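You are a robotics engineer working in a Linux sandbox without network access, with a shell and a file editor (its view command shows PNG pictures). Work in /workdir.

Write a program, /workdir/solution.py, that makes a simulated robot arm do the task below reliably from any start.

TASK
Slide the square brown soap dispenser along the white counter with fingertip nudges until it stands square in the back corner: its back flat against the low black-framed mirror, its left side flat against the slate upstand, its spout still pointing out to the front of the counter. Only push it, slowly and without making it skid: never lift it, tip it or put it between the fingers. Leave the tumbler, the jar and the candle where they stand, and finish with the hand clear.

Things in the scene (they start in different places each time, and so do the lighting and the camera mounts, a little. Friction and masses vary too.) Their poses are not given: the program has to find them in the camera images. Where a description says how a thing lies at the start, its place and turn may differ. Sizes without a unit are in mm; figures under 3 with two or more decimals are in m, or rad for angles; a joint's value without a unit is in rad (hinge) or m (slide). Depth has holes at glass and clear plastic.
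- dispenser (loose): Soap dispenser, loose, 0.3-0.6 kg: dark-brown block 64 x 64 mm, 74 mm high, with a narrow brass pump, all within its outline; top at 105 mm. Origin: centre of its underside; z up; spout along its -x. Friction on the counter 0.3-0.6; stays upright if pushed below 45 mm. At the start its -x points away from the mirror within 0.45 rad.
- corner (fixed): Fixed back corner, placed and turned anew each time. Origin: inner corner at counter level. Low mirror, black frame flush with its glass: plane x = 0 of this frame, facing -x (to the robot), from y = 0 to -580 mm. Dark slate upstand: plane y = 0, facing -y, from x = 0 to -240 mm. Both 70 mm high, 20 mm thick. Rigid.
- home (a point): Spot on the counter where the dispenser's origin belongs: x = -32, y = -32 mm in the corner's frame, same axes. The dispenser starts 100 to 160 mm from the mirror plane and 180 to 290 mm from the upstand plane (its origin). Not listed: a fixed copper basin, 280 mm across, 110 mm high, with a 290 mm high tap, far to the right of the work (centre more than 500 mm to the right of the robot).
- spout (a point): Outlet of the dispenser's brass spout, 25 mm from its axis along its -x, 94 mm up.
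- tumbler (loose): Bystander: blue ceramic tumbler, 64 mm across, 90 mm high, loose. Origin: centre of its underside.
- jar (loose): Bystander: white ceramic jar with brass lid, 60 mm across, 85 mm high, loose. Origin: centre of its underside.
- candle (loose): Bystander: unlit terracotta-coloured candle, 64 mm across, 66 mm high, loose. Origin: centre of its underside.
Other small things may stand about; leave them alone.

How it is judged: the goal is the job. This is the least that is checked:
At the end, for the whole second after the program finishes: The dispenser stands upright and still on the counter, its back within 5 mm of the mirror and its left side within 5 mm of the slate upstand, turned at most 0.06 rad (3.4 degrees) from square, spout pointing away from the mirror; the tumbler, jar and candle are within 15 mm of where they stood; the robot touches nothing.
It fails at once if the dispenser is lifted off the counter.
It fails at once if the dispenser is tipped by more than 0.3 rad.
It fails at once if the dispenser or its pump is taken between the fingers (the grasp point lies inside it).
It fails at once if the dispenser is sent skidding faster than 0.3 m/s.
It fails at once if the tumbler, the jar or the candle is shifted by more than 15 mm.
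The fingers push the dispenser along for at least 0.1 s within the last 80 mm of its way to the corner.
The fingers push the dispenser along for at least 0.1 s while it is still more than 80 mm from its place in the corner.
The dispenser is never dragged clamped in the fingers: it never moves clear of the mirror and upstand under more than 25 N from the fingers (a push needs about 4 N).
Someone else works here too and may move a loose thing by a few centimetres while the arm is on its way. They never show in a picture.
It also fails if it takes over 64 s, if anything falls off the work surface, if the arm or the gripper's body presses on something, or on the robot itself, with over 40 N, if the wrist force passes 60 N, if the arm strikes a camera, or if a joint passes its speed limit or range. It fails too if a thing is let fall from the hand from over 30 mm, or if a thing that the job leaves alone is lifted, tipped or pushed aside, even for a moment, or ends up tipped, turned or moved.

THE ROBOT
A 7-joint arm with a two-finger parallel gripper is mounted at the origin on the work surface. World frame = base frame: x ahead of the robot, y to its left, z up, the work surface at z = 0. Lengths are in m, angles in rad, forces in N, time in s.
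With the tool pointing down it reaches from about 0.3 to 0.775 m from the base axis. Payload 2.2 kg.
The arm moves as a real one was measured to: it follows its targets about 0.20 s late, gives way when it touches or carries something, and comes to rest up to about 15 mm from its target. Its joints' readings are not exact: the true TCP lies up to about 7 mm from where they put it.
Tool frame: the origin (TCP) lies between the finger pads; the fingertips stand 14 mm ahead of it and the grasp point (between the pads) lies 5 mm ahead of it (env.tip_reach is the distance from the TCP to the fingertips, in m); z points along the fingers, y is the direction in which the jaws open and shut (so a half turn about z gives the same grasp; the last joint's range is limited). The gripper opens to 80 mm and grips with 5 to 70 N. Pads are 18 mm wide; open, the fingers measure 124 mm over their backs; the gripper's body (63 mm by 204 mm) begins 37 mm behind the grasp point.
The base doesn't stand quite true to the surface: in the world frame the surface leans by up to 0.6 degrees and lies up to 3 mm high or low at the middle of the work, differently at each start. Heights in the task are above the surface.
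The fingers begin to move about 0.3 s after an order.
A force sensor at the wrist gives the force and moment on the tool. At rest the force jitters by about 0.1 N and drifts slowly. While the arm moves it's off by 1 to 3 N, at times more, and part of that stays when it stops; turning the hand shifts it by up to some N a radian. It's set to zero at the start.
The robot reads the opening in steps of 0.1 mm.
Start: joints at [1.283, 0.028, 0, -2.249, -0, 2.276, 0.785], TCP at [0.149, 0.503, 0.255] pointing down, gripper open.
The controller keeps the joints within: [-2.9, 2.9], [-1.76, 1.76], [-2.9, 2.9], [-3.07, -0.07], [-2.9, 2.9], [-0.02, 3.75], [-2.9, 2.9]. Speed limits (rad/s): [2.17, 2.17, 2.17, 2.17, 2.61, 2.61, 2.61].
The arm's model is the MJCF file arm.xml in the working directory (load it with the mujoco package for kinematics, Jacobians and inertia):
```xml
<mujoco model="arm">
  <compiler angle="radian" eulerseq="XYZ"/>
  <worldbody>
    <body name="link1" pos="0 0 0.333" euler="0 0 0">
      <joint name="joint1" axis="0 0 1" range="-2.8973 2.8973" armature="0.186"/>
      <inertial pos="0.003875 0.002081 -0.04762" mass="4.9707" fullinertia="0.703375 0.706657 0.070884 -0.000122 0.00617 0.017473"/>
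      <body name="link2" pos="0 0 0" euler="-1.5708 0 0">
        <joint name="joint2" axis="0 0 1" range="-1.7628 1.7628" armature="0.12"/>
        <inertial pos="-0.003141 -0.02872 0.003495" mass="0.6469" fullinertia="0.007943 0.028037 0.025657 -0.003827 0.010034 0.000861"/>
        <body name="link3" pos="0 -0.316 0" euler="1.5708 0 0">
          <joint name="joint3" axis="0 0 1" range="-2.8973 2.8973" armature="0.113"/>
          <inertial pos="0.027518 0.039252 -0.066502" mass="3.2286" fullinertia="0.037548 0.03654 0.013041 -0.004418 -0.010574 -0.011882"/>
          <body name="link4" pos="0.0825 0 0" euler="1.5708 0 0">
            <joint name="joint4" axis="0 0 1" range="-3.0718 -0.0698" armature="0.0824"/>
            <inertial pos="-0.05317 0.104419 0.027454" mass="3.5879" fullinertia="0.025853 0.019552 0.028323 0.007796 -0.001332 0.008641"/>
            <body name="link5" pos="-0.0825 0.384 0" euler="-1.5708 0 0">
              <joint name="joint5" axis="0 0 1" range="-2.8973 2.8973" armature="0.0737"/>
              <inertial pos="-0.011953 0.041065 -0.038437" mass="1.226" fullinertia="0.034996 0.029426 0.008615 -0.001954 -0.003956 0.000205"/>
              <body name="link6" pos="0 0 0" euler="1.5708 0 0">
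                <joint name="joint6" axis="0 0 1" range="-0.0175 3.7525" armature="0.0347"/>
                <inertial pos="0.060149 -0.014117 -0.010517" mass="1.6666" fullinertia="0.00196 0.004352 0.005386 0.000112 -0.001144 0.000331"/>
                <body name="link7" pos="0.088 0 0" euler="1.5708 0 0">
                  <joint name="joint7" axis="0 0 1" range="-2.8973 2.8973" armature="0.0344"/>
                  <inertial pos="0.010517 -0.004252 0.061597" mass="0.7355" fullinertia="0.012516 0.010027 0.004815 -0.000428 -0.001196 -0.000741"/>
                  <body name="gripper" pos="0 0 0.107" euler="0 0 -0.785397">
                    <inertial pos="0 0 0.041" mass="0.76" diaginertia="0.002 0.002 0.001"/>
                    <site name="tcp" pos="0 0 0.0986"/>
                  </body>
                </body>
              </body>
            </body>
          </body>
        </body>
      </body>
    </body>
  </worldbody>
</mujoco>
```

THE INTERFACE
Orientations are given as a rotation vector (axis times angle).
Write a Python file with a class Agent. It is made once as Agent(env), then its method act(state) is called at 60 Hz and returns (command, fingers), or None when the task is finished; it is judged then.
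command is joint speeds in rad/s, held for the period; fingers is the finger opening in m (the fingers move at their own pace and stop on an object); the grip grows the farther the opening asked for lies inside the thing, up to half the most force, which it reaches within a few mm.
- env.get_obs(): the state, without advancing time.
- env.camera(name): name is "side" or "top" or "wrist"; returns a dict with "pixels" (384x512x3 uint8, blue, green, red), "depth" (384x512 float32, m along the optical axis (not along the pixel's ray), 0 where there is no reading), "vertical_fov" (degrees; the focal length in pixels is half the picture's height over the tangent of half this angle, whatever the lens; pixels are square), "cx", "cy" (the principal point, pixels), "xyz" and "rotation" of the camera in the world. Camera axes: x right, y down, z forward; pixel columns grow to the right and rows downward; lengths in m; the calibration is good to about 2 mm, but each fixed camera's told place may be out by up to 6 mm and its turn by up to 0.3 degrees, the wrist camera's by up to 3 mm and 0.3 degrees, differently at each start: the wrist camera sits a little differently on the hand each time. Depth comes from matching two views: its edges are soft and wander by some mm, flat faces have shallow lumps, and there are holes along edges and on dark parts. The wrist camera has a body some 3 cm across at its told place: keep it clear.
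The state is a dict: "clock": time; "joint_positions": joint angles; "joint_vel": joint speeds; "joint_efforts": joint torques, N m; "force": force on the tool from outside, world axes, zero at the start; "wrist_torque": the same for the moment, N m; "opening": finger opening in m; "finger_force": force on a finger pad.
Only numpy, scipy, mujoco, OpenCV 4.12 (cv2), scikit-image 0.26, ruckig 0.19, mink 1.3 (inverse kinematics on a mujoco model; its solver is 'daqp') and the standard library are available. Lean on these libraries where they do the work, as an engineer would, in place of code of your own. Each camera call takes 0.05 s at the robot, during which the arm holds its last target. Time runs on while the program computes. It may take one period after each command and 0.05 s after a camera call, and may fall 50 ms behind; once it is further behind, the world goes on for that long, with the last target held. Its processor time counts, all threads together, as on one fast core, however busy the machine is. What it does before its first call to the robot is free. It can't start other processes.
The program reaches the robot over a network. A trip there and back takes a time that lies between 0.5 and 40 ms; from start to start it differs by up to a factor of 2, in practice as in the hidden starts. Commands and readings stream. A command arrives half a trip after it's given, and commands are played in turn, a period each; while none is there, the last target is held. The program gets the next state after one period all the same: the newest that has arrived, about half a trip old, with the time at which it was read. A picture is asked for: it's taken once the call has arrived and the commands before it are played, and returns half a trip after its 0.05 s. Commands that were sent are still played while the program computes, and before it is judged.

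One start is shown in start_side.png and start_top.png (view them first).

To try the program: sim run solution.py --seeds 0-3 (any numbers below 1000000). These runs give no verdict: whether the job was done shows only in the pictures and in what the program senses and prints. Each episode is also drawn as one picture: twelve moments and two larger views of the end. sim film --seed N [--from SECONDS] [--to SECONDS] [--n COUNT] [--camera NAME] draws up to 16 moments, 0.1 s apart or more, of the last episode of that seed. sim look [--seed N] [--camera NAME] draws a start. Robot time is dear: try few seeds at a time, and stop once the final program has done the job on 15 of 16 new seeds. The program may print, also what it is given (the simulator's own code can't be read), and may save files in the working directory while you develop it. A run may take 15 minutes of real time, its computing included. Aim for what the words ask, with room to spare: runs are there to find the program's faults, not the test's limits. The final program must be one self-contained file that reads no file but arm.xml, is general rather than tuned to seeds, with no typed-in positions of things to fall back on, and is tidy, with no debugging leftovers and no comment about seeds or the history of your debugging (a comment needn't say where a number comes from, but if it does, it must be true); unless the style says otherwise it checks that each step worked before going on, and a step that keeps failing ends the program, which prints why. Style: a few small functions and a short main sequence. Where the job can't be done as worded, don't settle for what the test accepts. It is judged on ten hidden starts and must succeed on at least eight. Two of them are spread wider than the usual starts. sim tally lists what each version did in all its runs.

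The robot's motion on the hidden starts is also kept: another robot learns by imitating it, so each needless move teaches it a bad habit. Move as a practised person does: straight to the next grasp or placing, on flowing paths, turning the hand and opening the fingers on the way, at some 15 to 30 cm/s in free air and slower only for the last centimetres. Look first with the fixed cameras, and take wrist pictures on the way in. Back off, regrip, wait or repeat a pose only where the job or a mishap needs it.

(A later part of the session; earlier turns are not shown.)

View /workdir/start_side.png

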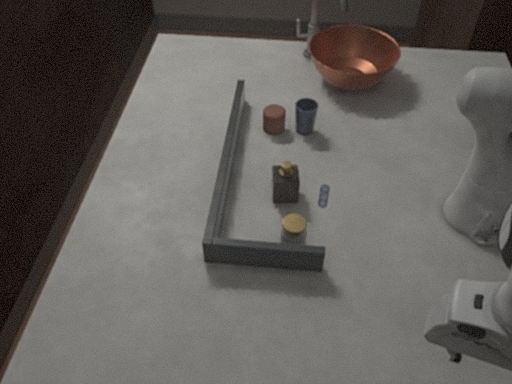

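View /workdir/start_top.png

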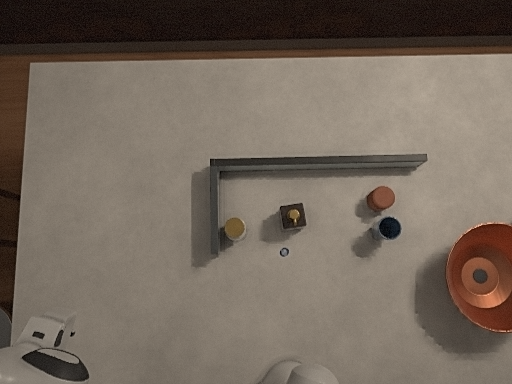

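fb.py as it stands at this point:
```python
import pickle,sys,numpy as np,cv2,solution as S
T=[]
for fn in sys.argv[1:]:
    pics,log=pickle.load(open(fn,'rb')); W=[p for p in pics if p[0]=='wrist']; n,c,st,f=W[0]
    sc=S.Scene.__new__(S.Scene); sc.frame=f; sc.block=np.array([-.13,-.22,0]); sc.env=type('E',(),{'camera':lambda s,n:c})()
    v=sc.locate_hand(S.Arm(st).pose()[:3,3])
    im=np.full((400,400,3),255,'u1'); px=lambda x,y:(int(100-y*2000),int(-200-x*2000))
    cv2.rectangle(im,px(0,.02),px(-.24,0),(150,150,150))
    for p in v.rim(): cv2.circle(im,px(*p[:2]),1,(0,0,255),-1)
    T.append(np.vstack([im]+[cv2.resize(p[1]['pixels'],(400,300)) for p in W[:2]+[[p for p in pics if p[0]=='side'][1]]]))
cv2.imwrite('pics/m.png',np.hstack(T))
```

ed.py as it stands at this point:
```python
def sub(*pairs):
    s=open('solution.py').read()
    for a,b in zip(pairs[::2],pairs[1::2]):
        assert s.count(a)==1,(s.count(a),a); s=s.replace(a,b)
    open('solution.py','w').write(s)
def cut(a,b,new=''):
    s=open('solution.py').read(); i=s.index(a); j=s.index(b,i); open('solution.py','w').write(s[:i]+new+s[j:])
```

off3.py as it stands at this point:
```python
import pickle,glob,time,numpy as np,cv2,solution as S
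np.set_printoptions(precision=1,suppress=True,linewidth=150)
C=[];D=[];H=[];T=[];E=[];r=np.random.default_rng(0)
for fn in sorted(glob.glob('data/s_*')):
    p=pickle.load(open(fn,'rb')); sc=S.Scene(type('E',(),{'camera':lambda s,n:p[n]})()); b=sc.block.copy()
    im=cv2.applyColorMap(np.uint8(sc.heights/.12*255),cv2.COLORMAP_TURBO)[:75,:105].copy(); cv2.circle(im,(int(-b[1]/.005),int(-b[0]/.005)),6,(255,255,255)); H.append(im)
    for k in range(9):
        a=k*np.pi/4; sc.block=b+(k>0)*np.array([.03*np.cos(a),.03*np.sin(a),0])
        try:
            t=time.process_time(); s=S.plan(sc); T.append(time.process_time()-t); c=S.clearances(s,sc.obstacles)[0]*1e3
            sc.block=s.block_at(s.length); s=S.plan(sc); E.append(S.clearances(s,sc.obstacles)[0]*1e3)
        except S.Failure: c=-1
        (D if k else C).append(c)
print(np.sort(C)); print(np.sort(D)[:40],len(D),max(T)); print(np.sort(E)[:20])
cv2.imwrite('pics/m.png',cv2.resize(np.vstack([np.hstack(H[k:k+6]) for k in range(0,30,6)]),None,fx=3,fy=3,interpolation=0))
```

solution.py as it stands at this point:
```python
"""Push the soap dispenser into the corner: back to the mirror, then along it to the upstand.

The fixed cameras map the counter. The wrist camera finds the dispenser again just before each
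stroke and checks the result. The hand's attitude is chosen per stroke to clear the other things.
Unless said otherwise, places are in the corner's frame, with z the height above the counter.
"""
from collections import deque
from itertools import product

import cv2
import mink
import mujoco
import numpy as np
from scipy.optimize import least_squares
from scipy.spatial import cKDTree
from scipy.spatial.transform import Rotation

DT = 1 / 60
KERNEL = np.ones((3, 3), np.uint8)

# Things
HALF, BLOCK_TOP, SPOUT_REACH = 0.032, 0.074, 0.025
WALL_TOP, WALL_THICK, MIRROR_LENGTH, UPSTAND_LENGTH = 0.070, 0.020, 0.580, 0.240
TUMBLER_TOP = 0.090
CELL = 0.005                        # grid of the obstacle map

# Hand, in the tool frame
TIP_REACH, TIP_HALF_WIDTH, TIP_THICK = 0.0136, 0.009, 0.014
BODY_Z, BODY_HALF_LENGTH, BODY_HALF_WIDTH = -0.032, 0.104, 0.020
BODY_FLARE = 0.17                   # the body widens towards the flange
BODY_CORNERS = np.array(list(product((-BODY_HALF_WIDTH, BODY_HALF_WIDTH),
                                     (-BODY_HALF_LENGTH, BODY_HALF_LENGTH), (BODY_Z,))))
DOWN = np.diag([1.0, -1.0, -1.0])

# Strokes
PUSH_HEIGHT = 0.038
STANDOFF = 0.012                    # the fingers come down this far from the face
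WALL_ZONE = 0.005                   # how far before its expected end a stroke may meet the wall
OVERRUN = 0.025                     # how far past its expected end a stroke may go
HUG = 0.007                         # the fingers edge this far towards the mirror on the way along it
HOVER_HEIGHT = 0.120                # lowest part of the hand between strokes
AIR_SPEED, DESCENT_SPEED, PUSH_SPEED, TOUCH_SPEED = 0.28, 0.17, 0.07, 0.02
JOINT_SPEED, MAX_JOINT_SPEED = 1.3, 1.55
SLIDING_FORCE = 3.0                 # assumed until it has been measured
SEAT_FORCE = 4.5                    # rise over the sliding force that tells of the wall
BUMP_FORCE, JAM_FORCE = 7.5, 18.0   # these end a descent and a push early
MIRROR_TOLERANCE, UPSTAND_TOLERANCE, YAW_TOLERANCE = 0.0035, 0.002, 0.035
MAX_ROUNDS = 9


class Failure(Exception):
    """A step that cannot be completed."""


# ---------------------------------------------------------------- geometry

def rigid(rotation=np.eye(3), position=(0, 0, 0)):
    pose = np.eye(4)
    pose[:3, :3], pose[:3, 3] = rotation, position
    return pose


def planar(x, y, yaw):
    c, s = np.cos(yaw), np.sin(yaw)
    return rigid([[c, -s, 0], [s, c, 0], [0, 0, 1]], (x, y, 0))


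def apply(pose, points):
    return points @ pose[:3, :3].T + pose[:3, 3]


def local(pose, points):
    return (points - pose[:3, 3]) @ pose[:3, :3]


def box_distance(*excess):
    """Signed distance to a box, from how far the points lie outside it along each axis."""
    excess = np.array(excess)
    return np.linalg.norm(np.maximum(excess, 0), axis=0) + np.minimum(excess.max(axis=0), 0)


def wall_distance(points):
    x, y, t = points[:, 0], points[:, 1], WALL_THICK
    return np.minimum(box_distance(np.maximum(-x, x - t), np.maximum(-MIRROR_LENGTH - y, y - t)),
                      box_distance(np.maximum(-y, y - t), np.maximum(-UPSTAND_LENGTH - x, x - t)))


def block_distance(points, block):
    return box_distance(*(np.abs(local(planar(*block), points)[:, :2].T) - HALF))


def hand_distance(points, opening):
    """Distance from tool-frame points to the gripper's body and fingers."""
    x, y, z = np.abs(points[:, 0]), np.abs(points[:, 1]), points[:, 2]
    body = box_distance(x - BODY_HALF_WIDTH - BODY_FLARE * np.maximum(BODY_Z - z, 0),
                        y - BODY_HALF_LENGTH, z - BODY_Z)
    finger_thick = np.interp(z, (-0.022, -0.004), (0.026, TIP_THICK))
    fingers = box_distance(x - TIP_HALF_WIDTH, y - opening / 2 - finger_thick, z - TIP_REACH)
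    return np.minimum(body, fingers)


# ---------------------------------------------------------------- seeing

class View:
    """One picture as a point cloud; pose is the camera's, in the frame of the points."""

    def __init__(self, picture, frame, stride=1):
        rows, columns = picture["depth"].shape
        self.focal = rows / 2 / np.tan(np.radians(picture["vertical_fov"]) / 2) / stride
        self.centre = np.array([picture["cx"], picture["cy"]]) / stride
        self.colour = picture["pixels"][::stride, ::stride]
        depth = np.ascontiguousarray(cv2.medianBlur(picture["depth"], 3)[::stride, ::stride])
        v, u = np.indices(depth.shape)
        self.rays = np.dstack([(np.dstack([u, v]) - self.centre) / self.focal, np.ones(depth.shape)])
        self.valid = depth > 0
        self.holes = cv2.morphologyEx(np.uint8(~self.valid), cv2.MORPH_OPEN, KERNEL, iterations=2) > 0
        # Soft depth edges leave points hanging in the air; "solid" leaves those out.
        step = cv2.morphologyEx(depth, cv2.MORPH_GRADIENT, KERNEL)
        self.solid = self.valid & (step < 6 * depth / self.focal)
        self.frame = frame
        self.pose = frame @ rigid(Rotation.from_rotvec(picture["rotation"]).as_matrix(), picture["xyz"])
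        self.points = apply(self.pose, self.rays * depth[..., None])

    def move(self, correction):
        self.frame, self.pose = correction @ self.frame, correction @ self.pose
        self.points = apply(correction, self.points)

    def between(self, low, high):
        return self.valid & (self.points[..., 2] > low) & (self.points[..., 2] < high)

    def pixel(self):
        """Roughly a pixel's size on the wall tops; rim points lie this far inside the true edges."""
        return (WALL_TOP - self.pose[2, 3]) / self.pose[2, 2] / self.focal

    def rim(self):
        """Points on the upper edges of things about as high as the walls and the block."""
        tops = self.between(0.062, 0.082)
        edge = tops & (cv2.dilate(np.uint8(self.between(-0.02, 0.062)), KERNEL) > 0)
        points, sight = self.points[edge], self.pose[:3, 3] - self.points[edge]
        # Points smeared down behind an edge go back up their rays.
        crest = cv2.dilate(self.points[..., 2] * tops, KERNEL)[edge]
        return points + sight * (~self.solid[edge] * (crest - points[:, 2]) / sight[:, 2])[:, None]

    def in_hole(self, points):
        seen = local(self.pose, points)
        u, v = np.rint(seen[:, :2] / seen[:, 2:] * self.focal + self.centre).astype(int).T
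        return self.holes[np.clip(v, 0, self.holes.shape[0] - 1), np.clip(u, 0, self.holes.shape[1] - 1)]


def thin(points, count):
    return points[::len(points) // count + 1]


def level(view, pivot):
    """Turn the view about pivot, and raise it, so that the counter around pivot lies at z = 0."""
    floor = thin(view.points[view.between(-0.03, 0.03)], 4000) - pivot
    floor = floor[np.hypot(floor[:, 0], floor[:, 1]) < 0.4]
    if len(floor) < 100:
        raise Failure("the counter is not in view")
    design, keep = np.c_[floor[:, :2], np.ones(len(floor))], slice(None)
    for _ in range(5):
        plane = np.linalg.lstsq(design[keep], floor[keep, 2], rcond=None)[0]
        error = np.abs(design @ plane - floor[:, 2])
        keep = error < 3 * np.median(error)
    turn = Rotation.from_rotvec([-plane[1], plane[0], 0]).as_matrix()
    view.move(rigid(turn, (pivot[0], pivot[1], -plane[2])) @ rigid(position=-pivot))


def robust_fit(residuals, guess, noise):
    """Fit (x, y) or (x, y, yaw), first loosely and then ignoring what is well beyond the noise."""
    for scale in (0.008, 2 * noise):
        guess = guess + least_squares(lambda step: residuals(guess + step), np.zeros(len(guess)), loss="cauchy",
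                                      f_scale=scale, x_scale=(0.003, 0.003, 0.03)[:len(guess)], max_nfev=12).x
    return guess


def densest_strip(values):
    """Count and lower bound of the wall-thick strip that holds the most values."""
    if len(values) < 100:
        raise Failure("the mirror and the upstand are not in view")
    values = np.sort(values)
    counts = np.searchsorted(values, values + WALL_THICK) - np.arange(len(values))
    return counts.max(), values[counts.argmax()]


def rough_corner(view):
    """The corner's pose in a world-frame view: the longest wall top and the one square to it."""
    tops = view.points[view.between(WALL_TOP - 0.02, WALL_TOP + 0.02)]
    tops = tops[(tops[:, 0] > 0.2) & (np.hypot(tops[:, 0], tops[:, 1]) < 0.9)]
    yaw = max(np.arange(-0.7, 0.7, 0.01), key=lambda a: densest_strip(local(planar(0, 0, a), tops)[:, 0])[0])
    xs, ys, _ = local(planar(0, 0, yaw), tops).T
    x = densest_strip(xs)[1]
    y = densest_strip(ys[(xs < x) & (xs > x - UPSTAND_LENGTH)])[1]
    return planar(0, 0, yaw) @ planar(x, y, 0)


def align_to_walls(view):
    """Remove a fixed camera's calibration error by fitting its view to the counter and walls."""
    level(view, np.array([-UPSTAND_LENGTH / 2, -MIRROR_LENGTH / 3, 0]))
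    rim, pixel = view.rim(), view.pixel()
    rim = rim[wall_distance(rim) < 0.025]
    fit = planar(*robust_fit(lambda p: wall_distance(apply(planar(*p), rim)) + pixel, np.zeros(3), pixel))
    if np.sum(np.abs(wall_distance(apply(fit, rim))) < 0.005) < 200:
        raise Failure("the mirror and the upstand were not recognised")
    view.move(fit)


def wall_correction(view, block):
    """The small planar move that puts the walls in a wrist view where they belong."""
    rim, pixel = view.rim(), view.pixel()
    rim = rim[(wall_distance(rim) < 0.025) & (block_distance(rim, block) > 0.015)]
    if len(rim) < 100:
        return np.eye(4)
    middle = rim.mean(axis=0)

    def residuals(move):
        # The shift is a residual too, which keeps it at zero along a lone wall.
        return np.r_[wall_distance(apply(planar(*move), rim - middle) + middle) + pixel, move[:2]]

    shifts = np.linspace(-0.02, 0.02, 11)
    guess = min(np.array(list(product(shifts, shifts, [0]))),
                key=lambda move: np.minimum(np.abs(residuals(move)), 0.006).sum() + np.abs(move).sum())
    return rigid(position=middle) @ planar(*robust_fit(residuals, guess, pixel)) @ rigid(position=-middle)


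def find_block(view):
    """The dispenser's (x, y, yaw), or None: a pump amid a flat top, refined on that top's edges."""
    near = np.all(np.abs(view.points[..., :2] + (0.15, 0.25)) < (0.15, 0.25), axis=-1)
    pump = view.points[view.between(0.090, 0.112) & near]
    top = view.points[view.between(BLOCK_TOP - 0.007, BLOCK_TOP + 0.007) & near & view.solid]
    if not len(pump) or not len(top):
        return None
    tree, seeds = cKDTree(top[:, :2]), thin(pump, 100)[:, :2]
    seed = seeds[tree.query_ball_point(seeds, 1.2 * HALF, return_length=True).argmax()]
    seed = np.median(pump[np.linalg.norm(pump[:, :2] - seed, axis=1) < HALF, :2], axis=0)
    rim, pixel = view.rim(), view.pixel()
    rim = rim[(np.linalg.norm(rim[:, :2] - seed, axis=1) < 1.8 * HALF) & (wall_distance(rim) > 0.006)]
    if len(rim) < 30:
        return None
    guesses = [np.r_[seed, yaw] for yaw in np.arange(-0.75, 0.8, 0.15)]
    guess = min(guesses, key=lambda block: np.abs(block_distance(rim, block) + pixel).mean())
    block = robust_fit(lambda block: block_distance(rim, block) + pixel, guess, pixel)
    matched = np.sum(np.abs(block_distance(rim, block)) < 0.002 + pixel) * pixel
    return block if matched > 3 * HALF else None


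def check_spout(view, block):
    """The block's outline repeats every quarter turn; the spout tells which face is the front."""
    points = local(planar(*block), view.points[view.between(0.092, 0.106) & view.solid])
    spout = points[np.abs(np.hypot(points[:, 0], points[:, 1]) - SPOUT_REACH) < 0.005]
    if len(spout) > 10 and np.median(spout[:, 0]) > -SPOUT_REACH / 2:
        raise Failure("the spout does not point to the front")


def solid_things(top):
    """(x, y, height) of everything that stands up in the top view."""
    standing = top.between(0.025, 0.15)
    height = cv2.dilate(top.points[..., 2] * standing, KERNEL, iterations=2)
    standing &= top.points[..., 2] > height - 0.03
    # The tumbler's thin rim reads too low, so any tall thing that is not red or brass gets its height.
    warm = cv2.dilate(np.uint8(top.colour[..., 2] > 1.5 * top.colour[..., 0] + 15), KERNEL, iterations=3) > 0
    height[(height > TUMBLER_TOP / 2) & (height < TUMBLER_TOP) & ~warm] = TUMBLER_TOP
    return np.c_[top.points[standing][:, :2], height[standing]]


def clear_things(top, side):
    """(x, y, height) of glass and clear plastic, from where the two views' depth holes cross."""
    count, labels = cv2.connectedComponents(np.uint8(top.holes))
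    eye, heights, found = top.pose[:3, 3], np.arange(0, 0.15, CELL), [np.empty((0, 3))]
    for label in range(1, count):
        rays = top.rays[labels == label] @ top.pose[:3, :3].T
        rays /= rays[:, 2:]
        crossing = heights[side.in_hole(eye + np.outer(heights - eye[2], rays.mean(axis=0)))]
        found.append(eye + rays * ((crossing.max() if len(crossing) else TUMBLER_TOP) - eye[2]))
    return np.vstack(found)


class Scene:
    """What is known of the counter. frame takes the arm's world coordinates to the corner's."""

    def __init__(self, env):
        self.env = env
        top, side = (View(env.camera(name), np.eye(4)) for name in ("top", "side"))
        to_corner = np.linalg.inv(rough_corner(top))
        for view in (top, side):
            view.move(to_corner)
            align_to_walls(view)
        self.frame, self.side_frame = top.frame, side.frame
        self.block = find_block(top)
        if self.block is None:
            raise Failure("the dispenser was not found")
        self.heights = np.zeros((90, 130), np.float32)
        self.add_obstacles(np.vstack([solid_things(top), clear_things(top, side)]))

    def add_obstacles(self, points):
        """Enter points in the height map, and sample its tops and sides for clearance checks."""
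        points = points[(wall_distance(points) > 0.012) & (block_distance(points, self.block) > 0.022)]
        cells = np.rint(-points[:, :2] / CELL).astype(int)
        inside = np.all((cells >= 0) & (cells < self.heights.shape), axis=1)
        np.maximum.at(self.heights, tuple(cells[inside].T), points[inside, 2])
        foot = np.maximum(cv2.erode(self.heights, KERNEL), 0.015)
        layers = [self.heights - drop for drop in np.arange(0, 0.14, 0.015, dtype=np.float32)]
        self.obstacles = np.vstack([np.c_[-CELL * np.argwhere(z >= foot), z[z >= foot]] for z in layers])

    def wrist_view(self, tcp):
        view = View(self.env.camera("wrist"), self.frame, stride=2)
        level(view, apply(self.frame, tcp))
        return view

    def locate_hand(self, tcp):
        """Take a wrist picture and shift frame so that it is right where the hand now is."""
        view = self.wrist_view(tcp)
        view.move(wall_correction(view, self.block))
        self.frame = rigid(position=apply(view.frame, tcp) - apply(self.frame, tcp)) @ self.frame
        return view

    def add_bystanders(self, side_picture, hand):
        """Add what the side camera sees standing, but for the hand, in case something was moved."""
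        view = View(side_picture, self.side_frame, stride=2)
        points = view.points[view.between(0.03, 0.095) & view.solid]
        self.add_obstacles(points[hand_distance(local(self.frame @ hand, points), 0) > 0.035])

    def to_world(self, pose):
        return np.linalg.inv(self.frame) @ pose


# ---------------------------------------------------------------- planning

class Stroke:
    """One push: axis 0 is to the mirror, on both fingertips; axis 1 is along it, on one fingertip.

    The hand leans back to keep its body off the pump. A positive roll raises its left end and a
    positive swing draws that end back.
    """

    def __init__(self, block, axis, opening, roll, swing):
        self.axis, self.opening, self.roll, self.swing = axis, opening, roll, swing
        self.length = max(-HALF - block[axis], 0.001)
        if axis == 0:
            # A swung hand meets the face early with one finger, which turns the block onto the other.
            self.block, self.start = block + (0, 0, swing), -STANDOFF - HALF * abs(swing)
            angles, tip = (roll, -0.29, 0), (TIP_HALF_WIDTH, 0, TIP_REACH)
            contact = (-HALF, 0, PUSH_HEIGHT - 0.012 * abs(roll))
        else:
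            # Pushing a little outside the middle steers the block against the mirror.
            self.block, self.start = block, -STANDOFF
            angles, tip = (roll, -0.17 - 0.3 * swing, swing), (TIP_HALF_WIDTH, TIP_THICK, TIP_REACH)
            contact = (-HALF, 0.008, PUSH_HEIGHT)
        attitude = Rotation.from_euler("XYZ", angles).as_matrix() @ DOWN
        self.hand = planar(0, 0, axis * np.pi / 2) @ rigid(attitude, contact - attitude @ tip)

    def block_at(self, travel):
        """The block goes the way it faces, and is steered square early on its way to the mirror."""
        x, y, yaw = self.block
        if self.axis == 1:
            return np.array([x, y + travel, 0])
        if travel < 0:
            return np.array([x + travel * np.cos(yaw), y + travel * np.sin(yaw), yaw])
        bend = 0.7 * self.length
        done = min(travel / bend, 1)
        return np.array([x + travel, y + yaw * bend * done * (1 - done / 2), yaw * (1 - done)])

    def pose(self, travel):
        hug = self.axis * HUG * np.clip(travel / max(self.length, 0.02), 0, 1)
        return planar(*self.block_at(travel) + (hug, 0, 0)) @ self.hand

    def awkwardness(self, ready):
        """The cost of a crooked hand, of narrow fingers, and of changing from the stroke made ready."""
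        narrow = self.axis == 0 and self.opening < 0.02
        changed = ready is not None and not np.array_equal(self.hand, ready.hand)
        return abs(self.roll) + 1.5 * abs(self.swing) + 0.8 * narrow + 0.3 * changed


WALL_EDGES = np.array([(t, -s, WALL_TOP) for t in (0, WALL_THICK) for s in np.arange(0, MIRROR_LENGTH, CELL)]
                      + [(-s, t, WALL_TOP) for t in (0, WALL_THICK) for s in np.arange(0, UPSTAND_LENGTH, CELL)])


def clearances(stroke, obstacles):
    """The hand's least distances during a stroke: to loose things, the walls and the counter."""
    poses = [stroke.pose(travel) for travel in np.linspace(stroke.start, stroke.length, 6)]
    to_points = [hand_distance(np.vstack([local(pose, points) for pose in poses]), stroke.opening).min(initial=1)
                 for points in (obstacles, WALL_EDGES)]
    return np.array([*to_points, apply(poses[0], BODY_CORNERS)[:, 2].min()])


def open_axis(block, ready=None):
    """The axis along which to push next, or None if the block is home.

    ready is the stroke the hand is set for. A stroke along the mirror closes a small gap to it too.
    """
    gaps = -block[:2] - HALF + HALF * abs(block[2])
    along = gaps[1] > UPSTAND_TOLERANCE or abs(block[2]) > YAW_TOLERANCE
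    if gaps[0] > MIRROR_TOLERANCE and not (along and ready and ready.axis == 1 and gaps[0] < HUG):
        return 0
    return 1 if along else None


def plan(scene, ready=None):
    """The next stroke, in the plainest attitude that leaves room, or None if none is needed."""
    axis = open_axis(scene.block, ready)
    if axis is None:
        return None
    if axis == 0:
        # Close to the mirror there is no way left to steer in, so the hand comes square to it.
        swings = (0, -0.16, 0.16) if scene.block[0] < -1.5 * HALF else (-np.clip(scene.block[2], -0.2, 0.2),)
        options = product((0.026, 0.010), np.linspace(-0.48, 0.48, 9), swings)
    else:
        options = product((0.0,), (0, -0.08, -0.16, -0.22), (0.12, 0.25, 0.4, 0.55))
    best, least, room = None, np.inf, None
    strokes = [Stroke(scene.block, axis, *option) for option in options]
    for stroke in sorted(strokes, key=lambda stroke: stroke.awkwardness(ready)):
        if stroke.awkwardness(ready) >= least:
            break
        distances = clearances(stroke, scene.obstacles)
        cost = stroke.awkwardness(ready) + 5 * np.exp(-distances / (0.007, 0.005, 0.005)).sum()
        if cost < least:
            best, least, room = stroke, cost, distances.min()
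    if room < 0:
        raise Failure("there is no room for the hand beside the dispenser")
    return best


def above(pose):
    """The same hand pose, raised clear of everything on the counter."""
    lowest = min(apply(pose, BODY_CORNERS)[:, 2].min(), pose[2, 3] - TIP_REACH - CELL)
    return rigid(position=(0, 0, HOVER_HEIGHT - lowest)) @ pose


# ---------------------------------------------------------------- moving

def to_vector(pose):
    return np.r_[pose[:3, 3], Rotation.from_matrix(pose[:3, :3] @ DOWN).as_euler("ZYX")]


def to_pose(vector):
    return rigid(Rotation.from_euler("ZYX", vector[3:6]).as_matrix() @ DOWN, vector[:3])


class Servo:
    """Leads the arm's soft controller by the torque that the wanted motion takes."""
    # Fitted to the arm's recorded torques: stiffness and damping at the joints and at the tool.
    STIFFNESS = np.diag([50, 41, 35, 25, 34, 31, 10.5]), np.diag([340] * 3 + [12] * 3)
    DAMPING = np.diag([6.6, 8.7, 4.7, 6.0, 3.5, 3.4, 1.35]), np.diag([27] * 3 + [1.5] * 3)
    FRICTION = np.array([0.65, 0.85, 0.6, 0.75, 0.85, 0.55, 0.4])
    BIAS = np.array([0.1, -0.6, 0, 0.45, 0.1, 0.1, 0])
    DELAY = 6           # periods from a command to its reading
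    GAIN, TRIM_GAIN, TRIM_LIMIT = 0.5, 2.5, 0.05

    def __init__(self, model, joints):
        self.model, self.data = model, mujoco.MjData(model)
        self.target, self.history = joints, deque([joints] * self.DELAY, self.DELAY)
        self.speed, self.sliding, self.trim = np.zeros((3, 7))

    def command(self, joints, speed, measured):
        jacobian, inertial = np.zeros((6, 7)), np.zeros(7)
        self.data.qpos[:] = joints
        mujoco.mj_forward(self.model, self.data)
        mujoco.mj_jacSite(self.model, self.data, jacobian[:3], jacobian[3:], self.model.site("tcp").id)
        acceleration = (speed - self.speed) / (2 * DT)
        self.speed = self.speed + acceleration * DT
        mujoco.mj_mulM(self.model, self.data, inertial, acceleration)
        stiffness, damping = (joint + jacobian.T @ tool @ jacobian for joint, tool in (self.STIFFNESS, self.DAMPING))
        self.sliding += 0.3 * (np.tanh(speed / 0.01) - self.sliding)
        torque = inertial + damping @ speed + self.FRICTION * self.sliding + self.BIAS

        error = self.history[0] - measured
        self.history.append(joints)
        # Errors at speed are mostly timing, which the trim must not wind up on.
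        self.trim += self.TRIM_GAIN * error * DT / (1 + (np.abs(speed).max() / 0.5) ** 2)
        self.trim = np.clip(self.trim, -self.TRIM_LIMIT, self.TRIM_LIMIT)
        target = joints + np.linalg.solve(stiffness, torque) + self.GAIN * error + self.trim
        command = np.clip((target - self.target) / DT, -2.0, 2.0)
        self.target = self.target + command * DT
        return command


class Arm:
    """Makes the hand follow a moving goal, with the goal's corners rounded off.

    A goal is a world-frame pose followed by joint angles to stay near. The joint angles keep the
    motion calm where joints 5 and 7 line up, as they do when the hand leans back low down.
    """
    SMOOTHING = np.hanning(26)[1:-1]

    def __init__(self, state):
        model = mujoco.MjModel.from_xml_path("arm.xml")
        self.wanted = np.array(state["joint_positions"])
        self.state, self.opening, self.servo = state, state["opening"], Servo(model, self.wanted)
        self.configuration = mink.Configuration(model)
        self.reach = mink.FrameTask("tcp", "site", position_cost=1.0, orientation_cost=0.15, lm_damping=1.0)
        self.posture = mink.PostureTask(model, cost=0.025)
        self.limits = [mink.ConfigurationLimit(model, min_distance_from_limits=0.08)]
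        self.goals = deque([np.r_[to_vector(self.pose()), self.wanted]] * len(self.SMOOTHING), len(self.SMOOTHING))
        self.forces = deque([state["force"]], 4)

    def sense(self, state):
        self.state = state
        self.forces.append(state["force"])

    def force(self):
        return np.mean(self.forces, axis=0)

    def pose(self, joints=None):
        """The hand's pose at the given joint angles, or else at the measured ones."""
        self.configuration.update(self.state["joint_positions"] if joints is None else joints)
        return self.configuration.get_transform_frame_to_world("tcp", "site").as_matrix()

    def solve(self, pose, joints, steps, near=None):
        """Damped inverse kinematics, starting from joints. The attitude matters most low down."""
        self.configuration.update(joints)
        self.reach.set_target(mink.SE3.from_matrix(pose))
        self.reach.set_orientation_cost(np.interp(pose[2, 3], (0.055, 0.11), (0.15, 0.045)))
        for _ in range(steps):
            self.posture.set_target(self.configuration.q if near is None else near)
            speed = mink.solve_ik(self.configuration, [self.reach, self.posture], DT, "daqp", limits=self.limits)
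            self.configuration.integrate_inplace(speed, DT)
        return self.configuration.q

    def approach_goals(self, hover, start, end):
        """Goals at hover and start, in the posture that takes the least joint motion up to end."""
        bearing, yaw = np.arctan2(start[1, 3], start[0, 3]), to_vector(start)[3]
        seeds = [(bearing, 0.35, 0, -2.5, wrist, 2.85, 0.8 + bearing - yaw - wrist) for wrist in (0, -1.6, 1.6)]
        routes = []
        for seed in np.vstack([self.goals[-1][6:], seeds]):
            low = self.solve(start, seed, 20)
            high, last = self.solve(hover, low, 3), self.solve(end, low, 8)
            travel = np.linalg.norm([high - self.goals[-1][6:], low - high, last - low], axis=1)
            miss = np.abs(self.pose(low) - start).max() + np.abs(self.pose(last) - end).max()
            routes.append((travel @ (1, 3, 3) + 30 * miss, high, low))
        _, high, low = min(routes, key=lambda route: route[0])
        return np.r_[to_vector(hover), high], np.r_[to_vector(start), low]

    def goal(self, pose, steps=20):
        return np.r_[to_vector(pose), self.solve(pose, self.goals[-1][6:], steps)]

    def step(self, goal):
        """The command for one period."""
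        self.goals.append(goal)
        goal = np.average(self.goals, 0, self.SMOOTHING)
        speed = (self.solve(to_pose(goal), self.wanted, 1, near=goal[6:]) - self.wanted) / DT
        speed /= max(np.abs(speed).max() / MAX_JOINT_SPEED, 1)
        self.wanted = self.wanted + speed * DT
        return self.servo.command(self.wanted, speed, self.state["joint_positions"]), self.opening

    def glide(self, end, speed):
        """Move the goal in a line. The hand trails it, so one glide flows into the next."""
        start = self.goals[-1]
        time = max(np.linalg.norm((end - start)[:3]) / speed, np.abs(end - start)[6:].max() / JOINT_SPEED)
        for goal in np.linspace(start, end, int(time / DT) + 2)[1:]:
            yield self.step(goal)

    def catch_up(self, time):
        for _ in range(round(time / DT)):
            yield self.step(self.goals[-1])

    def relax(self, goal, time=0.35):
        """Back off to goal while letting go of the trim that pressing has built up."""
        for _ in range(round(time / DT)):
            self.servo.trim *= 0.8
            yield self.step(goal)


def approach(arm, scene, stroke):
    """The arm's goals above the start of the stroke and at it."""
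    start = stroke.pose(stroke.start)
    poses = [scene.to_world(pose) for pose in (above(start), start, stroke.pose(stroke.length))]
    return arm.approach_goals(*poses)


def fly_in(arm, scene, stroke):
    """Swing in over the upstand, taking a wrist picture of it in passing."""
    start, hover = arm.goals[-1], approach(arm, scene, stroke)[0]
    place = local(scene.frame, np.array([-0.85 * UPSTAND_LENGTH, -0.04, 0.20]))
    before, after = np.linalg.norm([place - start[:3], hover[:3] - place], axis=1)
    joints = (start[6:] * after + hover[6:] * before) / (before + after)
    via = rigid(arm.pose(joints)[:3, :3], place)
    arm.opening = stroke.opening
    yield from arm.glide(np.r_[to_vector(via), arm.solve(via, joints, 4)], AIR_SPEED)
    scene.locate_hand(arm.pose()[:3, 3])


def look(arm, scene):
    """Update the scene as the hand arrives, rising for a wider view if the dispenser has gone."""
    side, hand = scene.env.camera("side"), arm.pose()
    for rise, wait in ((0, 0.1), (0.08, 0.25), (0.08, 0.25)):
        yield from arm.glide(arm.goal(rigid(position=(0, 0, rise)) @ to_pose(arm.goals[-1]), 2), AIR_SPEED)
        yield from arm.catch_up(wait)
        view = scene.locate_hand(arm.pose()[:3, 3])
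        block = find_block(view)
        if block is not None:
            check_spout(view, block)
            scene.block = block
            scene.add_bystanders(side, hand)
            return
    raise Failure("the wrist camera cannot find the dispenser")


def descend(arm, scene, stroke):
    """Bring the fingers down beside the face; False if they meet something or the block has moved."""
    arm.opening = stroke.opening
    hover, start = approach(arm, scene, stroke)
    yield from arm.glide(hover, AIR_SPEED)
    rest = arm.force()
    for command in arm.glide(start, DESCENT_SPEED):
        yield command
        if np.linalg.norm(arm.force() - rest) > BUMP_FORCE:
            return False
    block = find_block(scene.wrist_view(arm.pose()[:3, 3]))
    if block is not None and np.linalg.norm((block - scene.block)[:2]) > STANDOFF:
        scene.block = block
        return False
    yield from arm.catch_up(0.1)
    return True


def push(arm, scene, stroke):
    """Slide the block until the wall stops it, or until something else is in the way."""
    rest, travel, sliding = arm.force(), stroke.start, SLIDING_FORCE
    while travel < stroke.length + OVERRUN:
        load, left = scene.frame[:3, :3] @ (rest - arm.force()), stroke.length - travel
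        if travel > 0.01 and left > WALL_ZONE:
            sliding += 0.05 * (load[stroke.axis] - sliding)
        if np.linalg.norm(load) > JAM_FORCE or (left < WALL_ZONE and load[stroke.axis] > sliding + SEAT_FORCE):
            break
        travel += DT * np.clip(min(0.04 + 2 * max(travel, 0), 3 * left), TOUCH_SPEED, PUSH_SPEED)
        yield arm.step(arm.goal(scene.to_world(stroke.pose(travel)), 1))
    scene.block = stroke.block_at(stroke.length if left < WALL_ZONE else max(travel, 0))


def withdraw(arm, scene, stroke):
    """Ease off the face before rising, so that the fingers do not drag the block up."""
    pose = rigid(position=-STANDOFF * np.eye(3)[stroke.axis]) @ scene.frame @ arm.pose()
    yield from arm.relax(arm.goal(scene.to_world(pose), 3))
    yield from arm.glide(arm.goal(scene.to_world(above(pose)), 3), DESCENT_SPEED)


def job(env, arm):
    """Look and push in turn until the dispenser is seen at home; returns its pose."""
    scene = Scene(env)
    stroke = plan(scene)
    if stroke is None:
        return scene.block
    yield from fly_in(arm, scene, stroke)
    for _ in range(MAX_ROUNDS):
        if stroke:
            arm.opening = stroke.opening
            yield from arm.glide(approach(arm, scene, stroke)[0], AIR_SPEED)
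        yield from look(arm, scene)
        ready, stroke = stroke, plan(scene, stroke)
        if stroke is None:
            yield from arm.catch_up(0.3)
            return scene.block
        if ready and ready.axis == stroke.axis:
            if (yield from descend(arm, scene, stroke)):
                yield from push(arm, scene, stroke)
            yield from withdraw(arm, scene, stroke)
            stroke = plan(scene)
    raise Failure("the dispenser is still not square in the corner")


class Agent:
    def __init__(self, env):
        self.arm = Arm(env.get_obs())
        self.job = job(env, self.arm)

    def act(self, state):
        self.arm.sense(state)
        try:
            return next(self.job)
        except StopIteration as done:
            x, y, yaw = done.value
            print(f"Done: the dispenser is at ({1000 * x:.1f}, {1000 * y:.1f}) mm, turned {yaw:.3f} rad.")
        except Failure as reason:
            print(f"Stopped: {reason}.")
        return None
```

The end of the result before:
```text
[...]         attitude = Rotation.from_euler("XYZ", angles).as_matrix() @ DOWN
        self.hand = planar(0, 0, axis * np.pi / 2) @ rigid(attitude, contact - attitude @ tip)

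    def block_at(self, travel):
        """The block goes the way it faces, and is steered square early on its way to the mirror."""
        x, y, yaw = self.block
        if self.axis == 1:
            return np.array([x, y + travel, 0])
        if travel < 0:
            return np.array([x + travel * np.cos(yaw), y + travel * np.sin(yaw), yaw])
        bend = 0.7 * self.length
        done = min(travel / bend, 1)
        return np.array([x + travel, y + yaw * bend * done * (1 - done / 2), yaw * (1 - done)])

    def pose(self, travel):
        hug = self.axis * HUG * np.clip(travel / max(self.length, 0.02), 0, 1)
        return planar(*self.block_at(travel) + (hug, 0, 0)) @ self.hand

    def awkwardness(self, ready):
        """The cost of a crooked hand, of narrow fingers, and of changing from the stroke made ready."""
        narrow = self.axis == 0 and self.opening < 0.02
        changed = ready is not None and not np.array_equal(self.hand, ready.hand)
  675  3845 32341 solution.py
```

```bash
cd /workdir; python fb.py $(ls -t data/r_* | head -5); python - <<'E'
import pickle,numpy as np
pics,log=pickle.load(open('data/r_346572.pkl','rb')); t=np.array([l[0]['clock'] for l in log]); d=np.diff(t); print(np.unique(d.round(3),return_counts=True)); print(t[:-1][d>.04],[round(p[2]['clock'],2) for p in pics])
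E
```

View /workdir/pics/m.png

```text
(array([0.017, 0.075, 0.083, 0.192]), array([952,   1,   8,   1]))
[ 0.      1.8083  2.6917  2.9083  3.5583  9.5167  9.7    10.3667 16.2333
 16.4333] [0.0, 0.0, 1.81, 2.69, 2.91, 3.56, 9.52, 9.7, 10.37, 16.23, 16.43, 16.8, 16.8]
```

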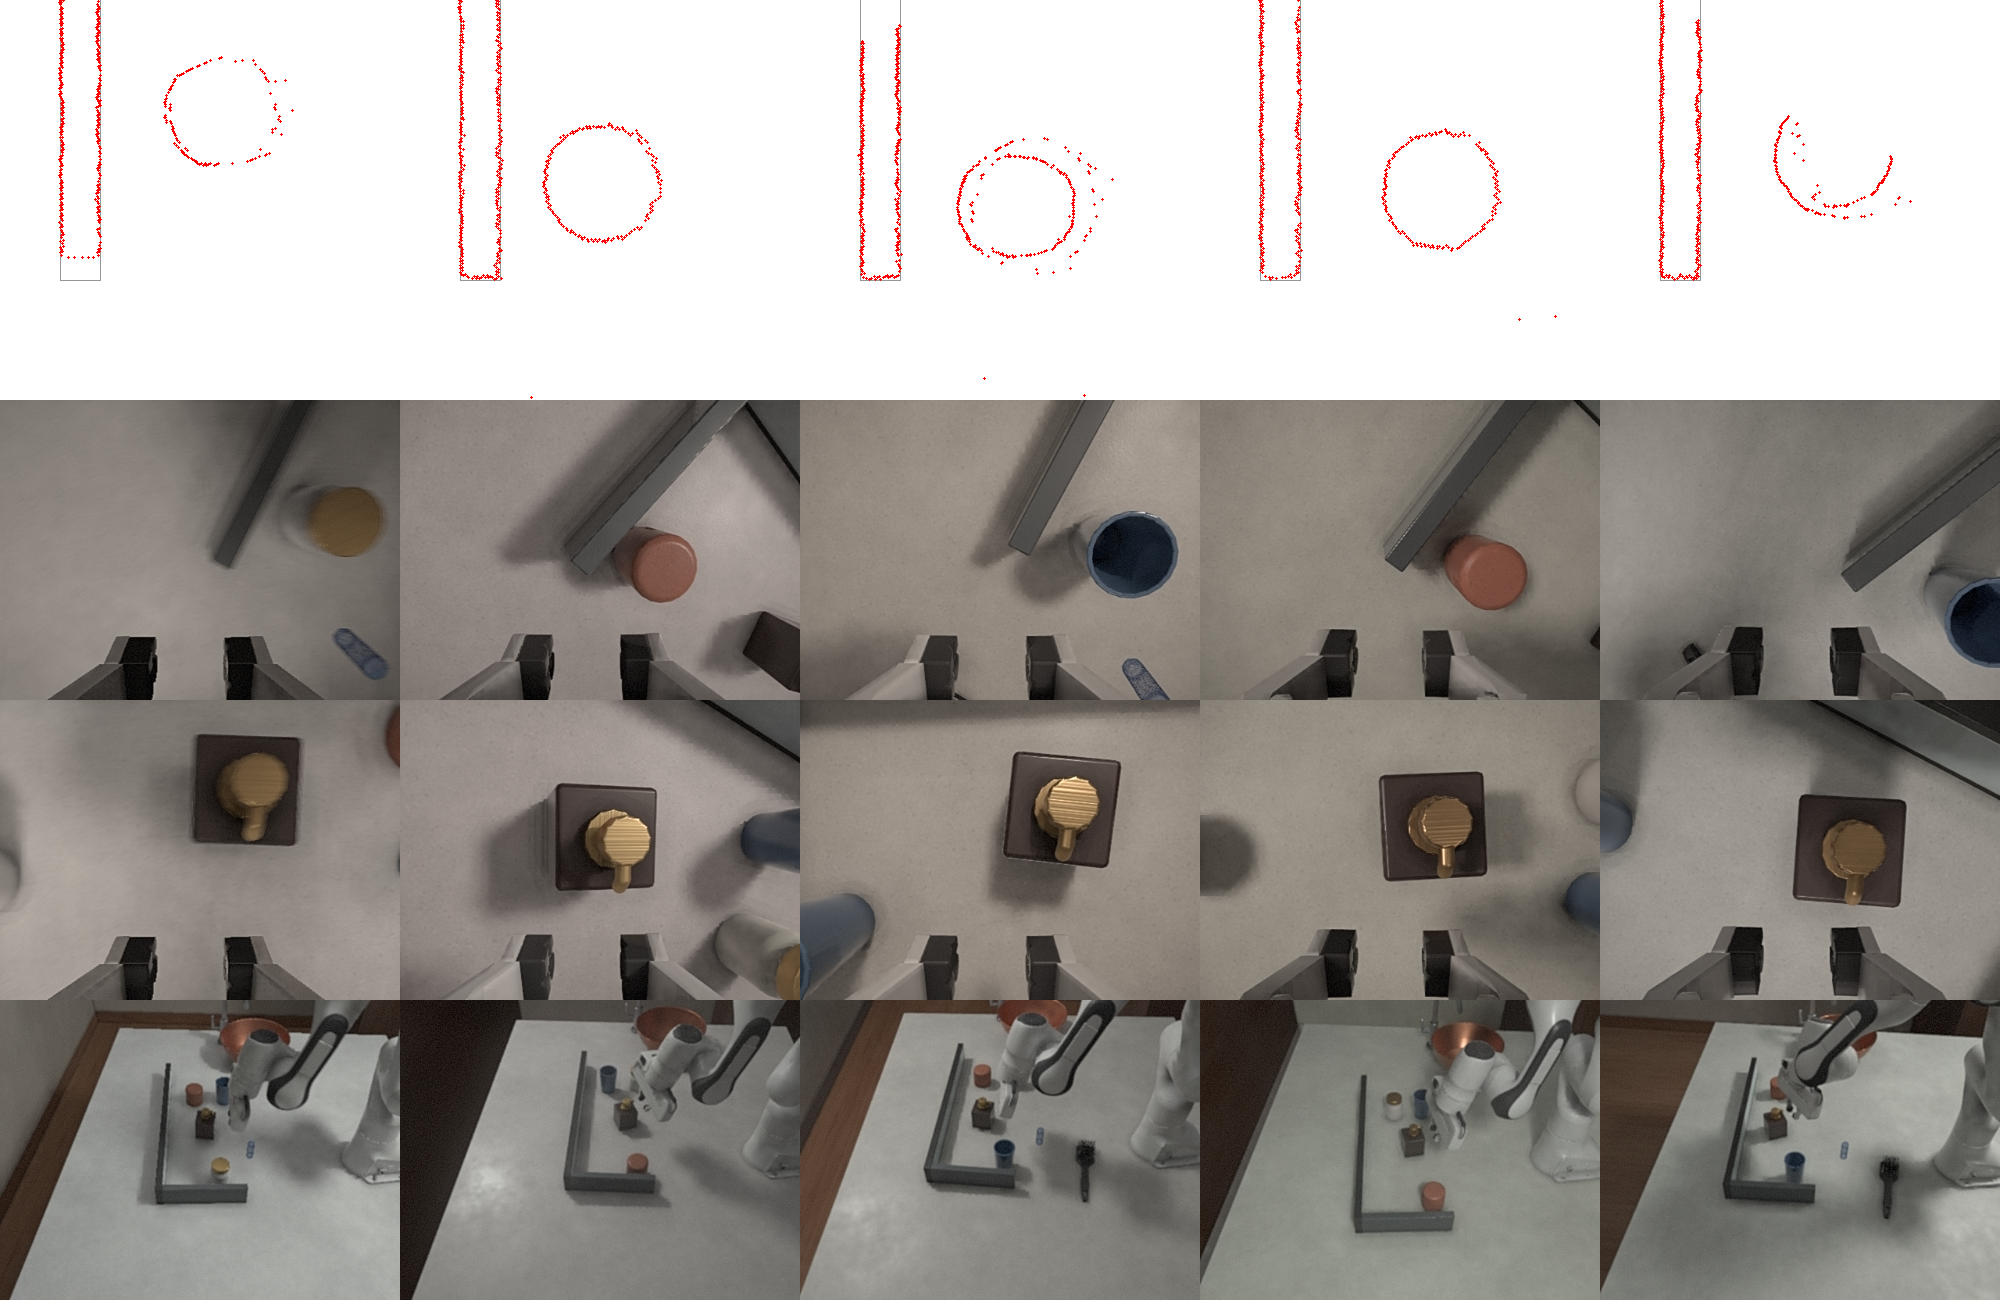

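```bash
cd /workdir; python - <<'E'
from ed import *
sub('''        edge = tops & (cv2.dilate(np.uint8(self.between(-0.02, 0.062)), KERNEL) > 0)
''','''        below = self.between(-0.02, 0.062)
        edge = tops & grow(below | (grow(below) & ~self.valid))
''','class View:','''def grow(mask, pixels=1):
    return cv2.dilate(np.uint8(mask), KERNEL, iterations=pixels) > 0


class View:''',
'cv2.dilate(np.uint8(top.colour[..., 2] > 1.5 * top.colour[..., 0] + 15), KERNEL, iterations=3) > 0','grow(top.colour[..., 2] > 1.5 * top.colour[..., 0] + 15, 3)',
'+ pixel, move[:2]]','+ pixel, 0.3 * move[:2]]','.sum() + np.abs(move).sum())','.sum() + 0.7 * np.abs(move).sum())',
'Fit (x, y) or (x, y, yaw), first','Fit (x, y, yaw), first','np.zeros(len(guess))','np.zeros(3)','0.03)[:len(guess)]','0.03)',
'''np.zeros((3, 7))
''','''np.zeros((3, 7))
        self.trust = 1.0

    def note_hold(self):
        """The arm gains on its commands while a picture is taken; that is no error to correct."""
        self.trust = -0.5
''','''        error = self.history[0] - measured
''','''        self.trust += 0.07
        error = (self.history[0] - measured) * np.clip(self.trust, 0, 1)
''','''    def sense(self, state):
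''','''    def sense(self, state):
        if state["clock"] - self.state["clock"] > 3.2 * DT:
            self.servo.note_hold()
''')
E
export OPENBLAS_NUM_THREADS=1; python off3.py; python - <<'E'
import pickle,glob,numpy as np,solution as S
np.set_printoptions(precision=1,suppress=True,linewidth=200)
for fn in glob.glob('data/r_*'):
    pics,log=pickle.load(open(fn,'rb')); P={'top':pics[0][1],'side':pics[1][1]}; sc=S.Scene(type('E',(),{'camera':lambda s,n:P[n]})()); W=[p for p in pics if p[0]=='wrist']; o=[]
    for w in W[:2]: P['wrist']=w[1]; b=S.find_block(sc.locate_hand(S.Arm(w[2]).pose()[:3,3]))
    o.append((b-sc.block)*1e3); w=W[-1]; sc.frame=w[3]; sc.block=np.array([-.032,-.032,0]); P['wrist']=w[1]
    print(fn,*o,S.find_block(sc.locate_hand(S.Arm(w[2]).pose()[:3,3]))*1e3)
E
python -m pyflakes solution.py 2>&1 | head; sim run solution.py --seeds 1000-1003
```

```text
[ 7.5 11.5 17.8 18.8 18.9 20.3 20.7 23.4 23.5 23.9 24.5 24.8 25.9 26.4 26.7 26.7 26.8 27.  27.2 27.2 27.7 27.9 28.  29.1 29.2 29.4 30.8 31.5 32.7
 34.5]
[-1.  -1.  -1.  -1.  -1.  -1.   1.6  1.9  3.1  3.4  4.2  4.3  4.9  7.3  7.3  8.2  8.7  9.   9.4 10.4 11.  11.4 11.6 12.5 12.9 12.9 13.2 13.5 13.8
 14.3 14.9 15.3 15.3 15.3 15.3 15.5 15.8 16.  16.1 16.7] 240 0.03558086000000049
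[ 5.4  6.4  6.4  7.1  8.1  9.6  9.6 10.8 10.8 10.8 11.5 13.5 14.  14.  14.2 14.9 15.1 15.2 15.2 15.5]
data/r_343312.pkl [-1.  -6.2 45. ] [-32.7 -30.7  -5.3]
data/r_318206.pkl [-3.9 -6.9 10.9] [-31.6 -30.   -0. ]
data/r_311029.pkl [ -1.6   0.2 -50.5] [-51.8 -31.1  -9.3]
data/r_310150.pkl [ 1.2 -3.9 28.4] [-33.7 -31.1 -11.5]
data/r_321611.pkl [-2.   0.1 12.9] [-33.1 -30.6  -3.6]
data/r_307422.pkl [ -3.8  -7.7 -24. ] [-33.6 -31.1  -5.6]
data/r_348072.pkl [-0.1 -3.3 -6.1] [-33.2 -30.8  -6.2]
data/r_319549.pkl [  0.4  -3.9 -46.1] [-33.2 -30.4   1.3]
data/r_325032.pkl [ -1.5  -4.7 -48.6] [-33.  -29.6  -2.2]
data/r_318897.pkl [-0.5 -5.1 43.8] [-31.4 -29.8  -2.1]
data/r_309769.pkl [-3.   0.6  7.7] [-33.7 -32.3 -10.5]
data/r_346572.pkl [-0.4 -4.5 22.6] [-33.1 -30.5  -9.7]
data/r_326385.pkl [ -1.5  -3.7 -21.8] [-33.1 -30.6  -8.3]
seed 1000: ran (15.8 s, 0.07 s of it while the program computed)
  peaks (forces smoothed over 0.04 s; joint_speed as a share of its limit): {'wrist_N': 10.69, 'joint_speed': 0.52}
  printed:
    Done: the dispenser is at (-33.1, -32.8) mm, turned -0.010 rad.
seed 1001: ran (18.17 s, 0.08 s of it while the program computed)
  peaks (forces smoothed over 0.04 s; joint_speed as a share of its limit): {'wrist_N': 10.43, 'joint_speed': 0.52}
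  printed:
    Done: the dispenser is at (-33.2, -30.6) mm, turned -0.010 rad.
seed 1002: ran (16.57 s, 0.07 s of it while the program computed)
  peaks (forces smoothed over 0.04 s; joint_speed as a share of its limit): {'wrist_N': 9.3, 'joint_speed': 0.52}
  printed:
    Done: the dispenser is at (-32.9, -30.5) mm, turned 0.001 rad.
seed 1003: ran (16.61 s, 0.07 s of it while the program computed)
  peaks (forces smoothed over 0.04 s; joint_speed as a share of its limit): {'wrist_N': 11.0, 'joint_speed': 0.51}
  printed:
    Done: the dispenser is at (-33.0, -30.6) mm, turned -0.010 rad.
seed 1000 drawn, picture: /workdir/pics/film_54_1000.png
seed 1001 drawn, picture: /workdir/pics/film_54_1001.png
seed 1002 drawn, picture: /workdir/pics/film_54_1002.png
seed 1003 drawn, picture: /workdir/pics/film_54_1003.png
4 run
```

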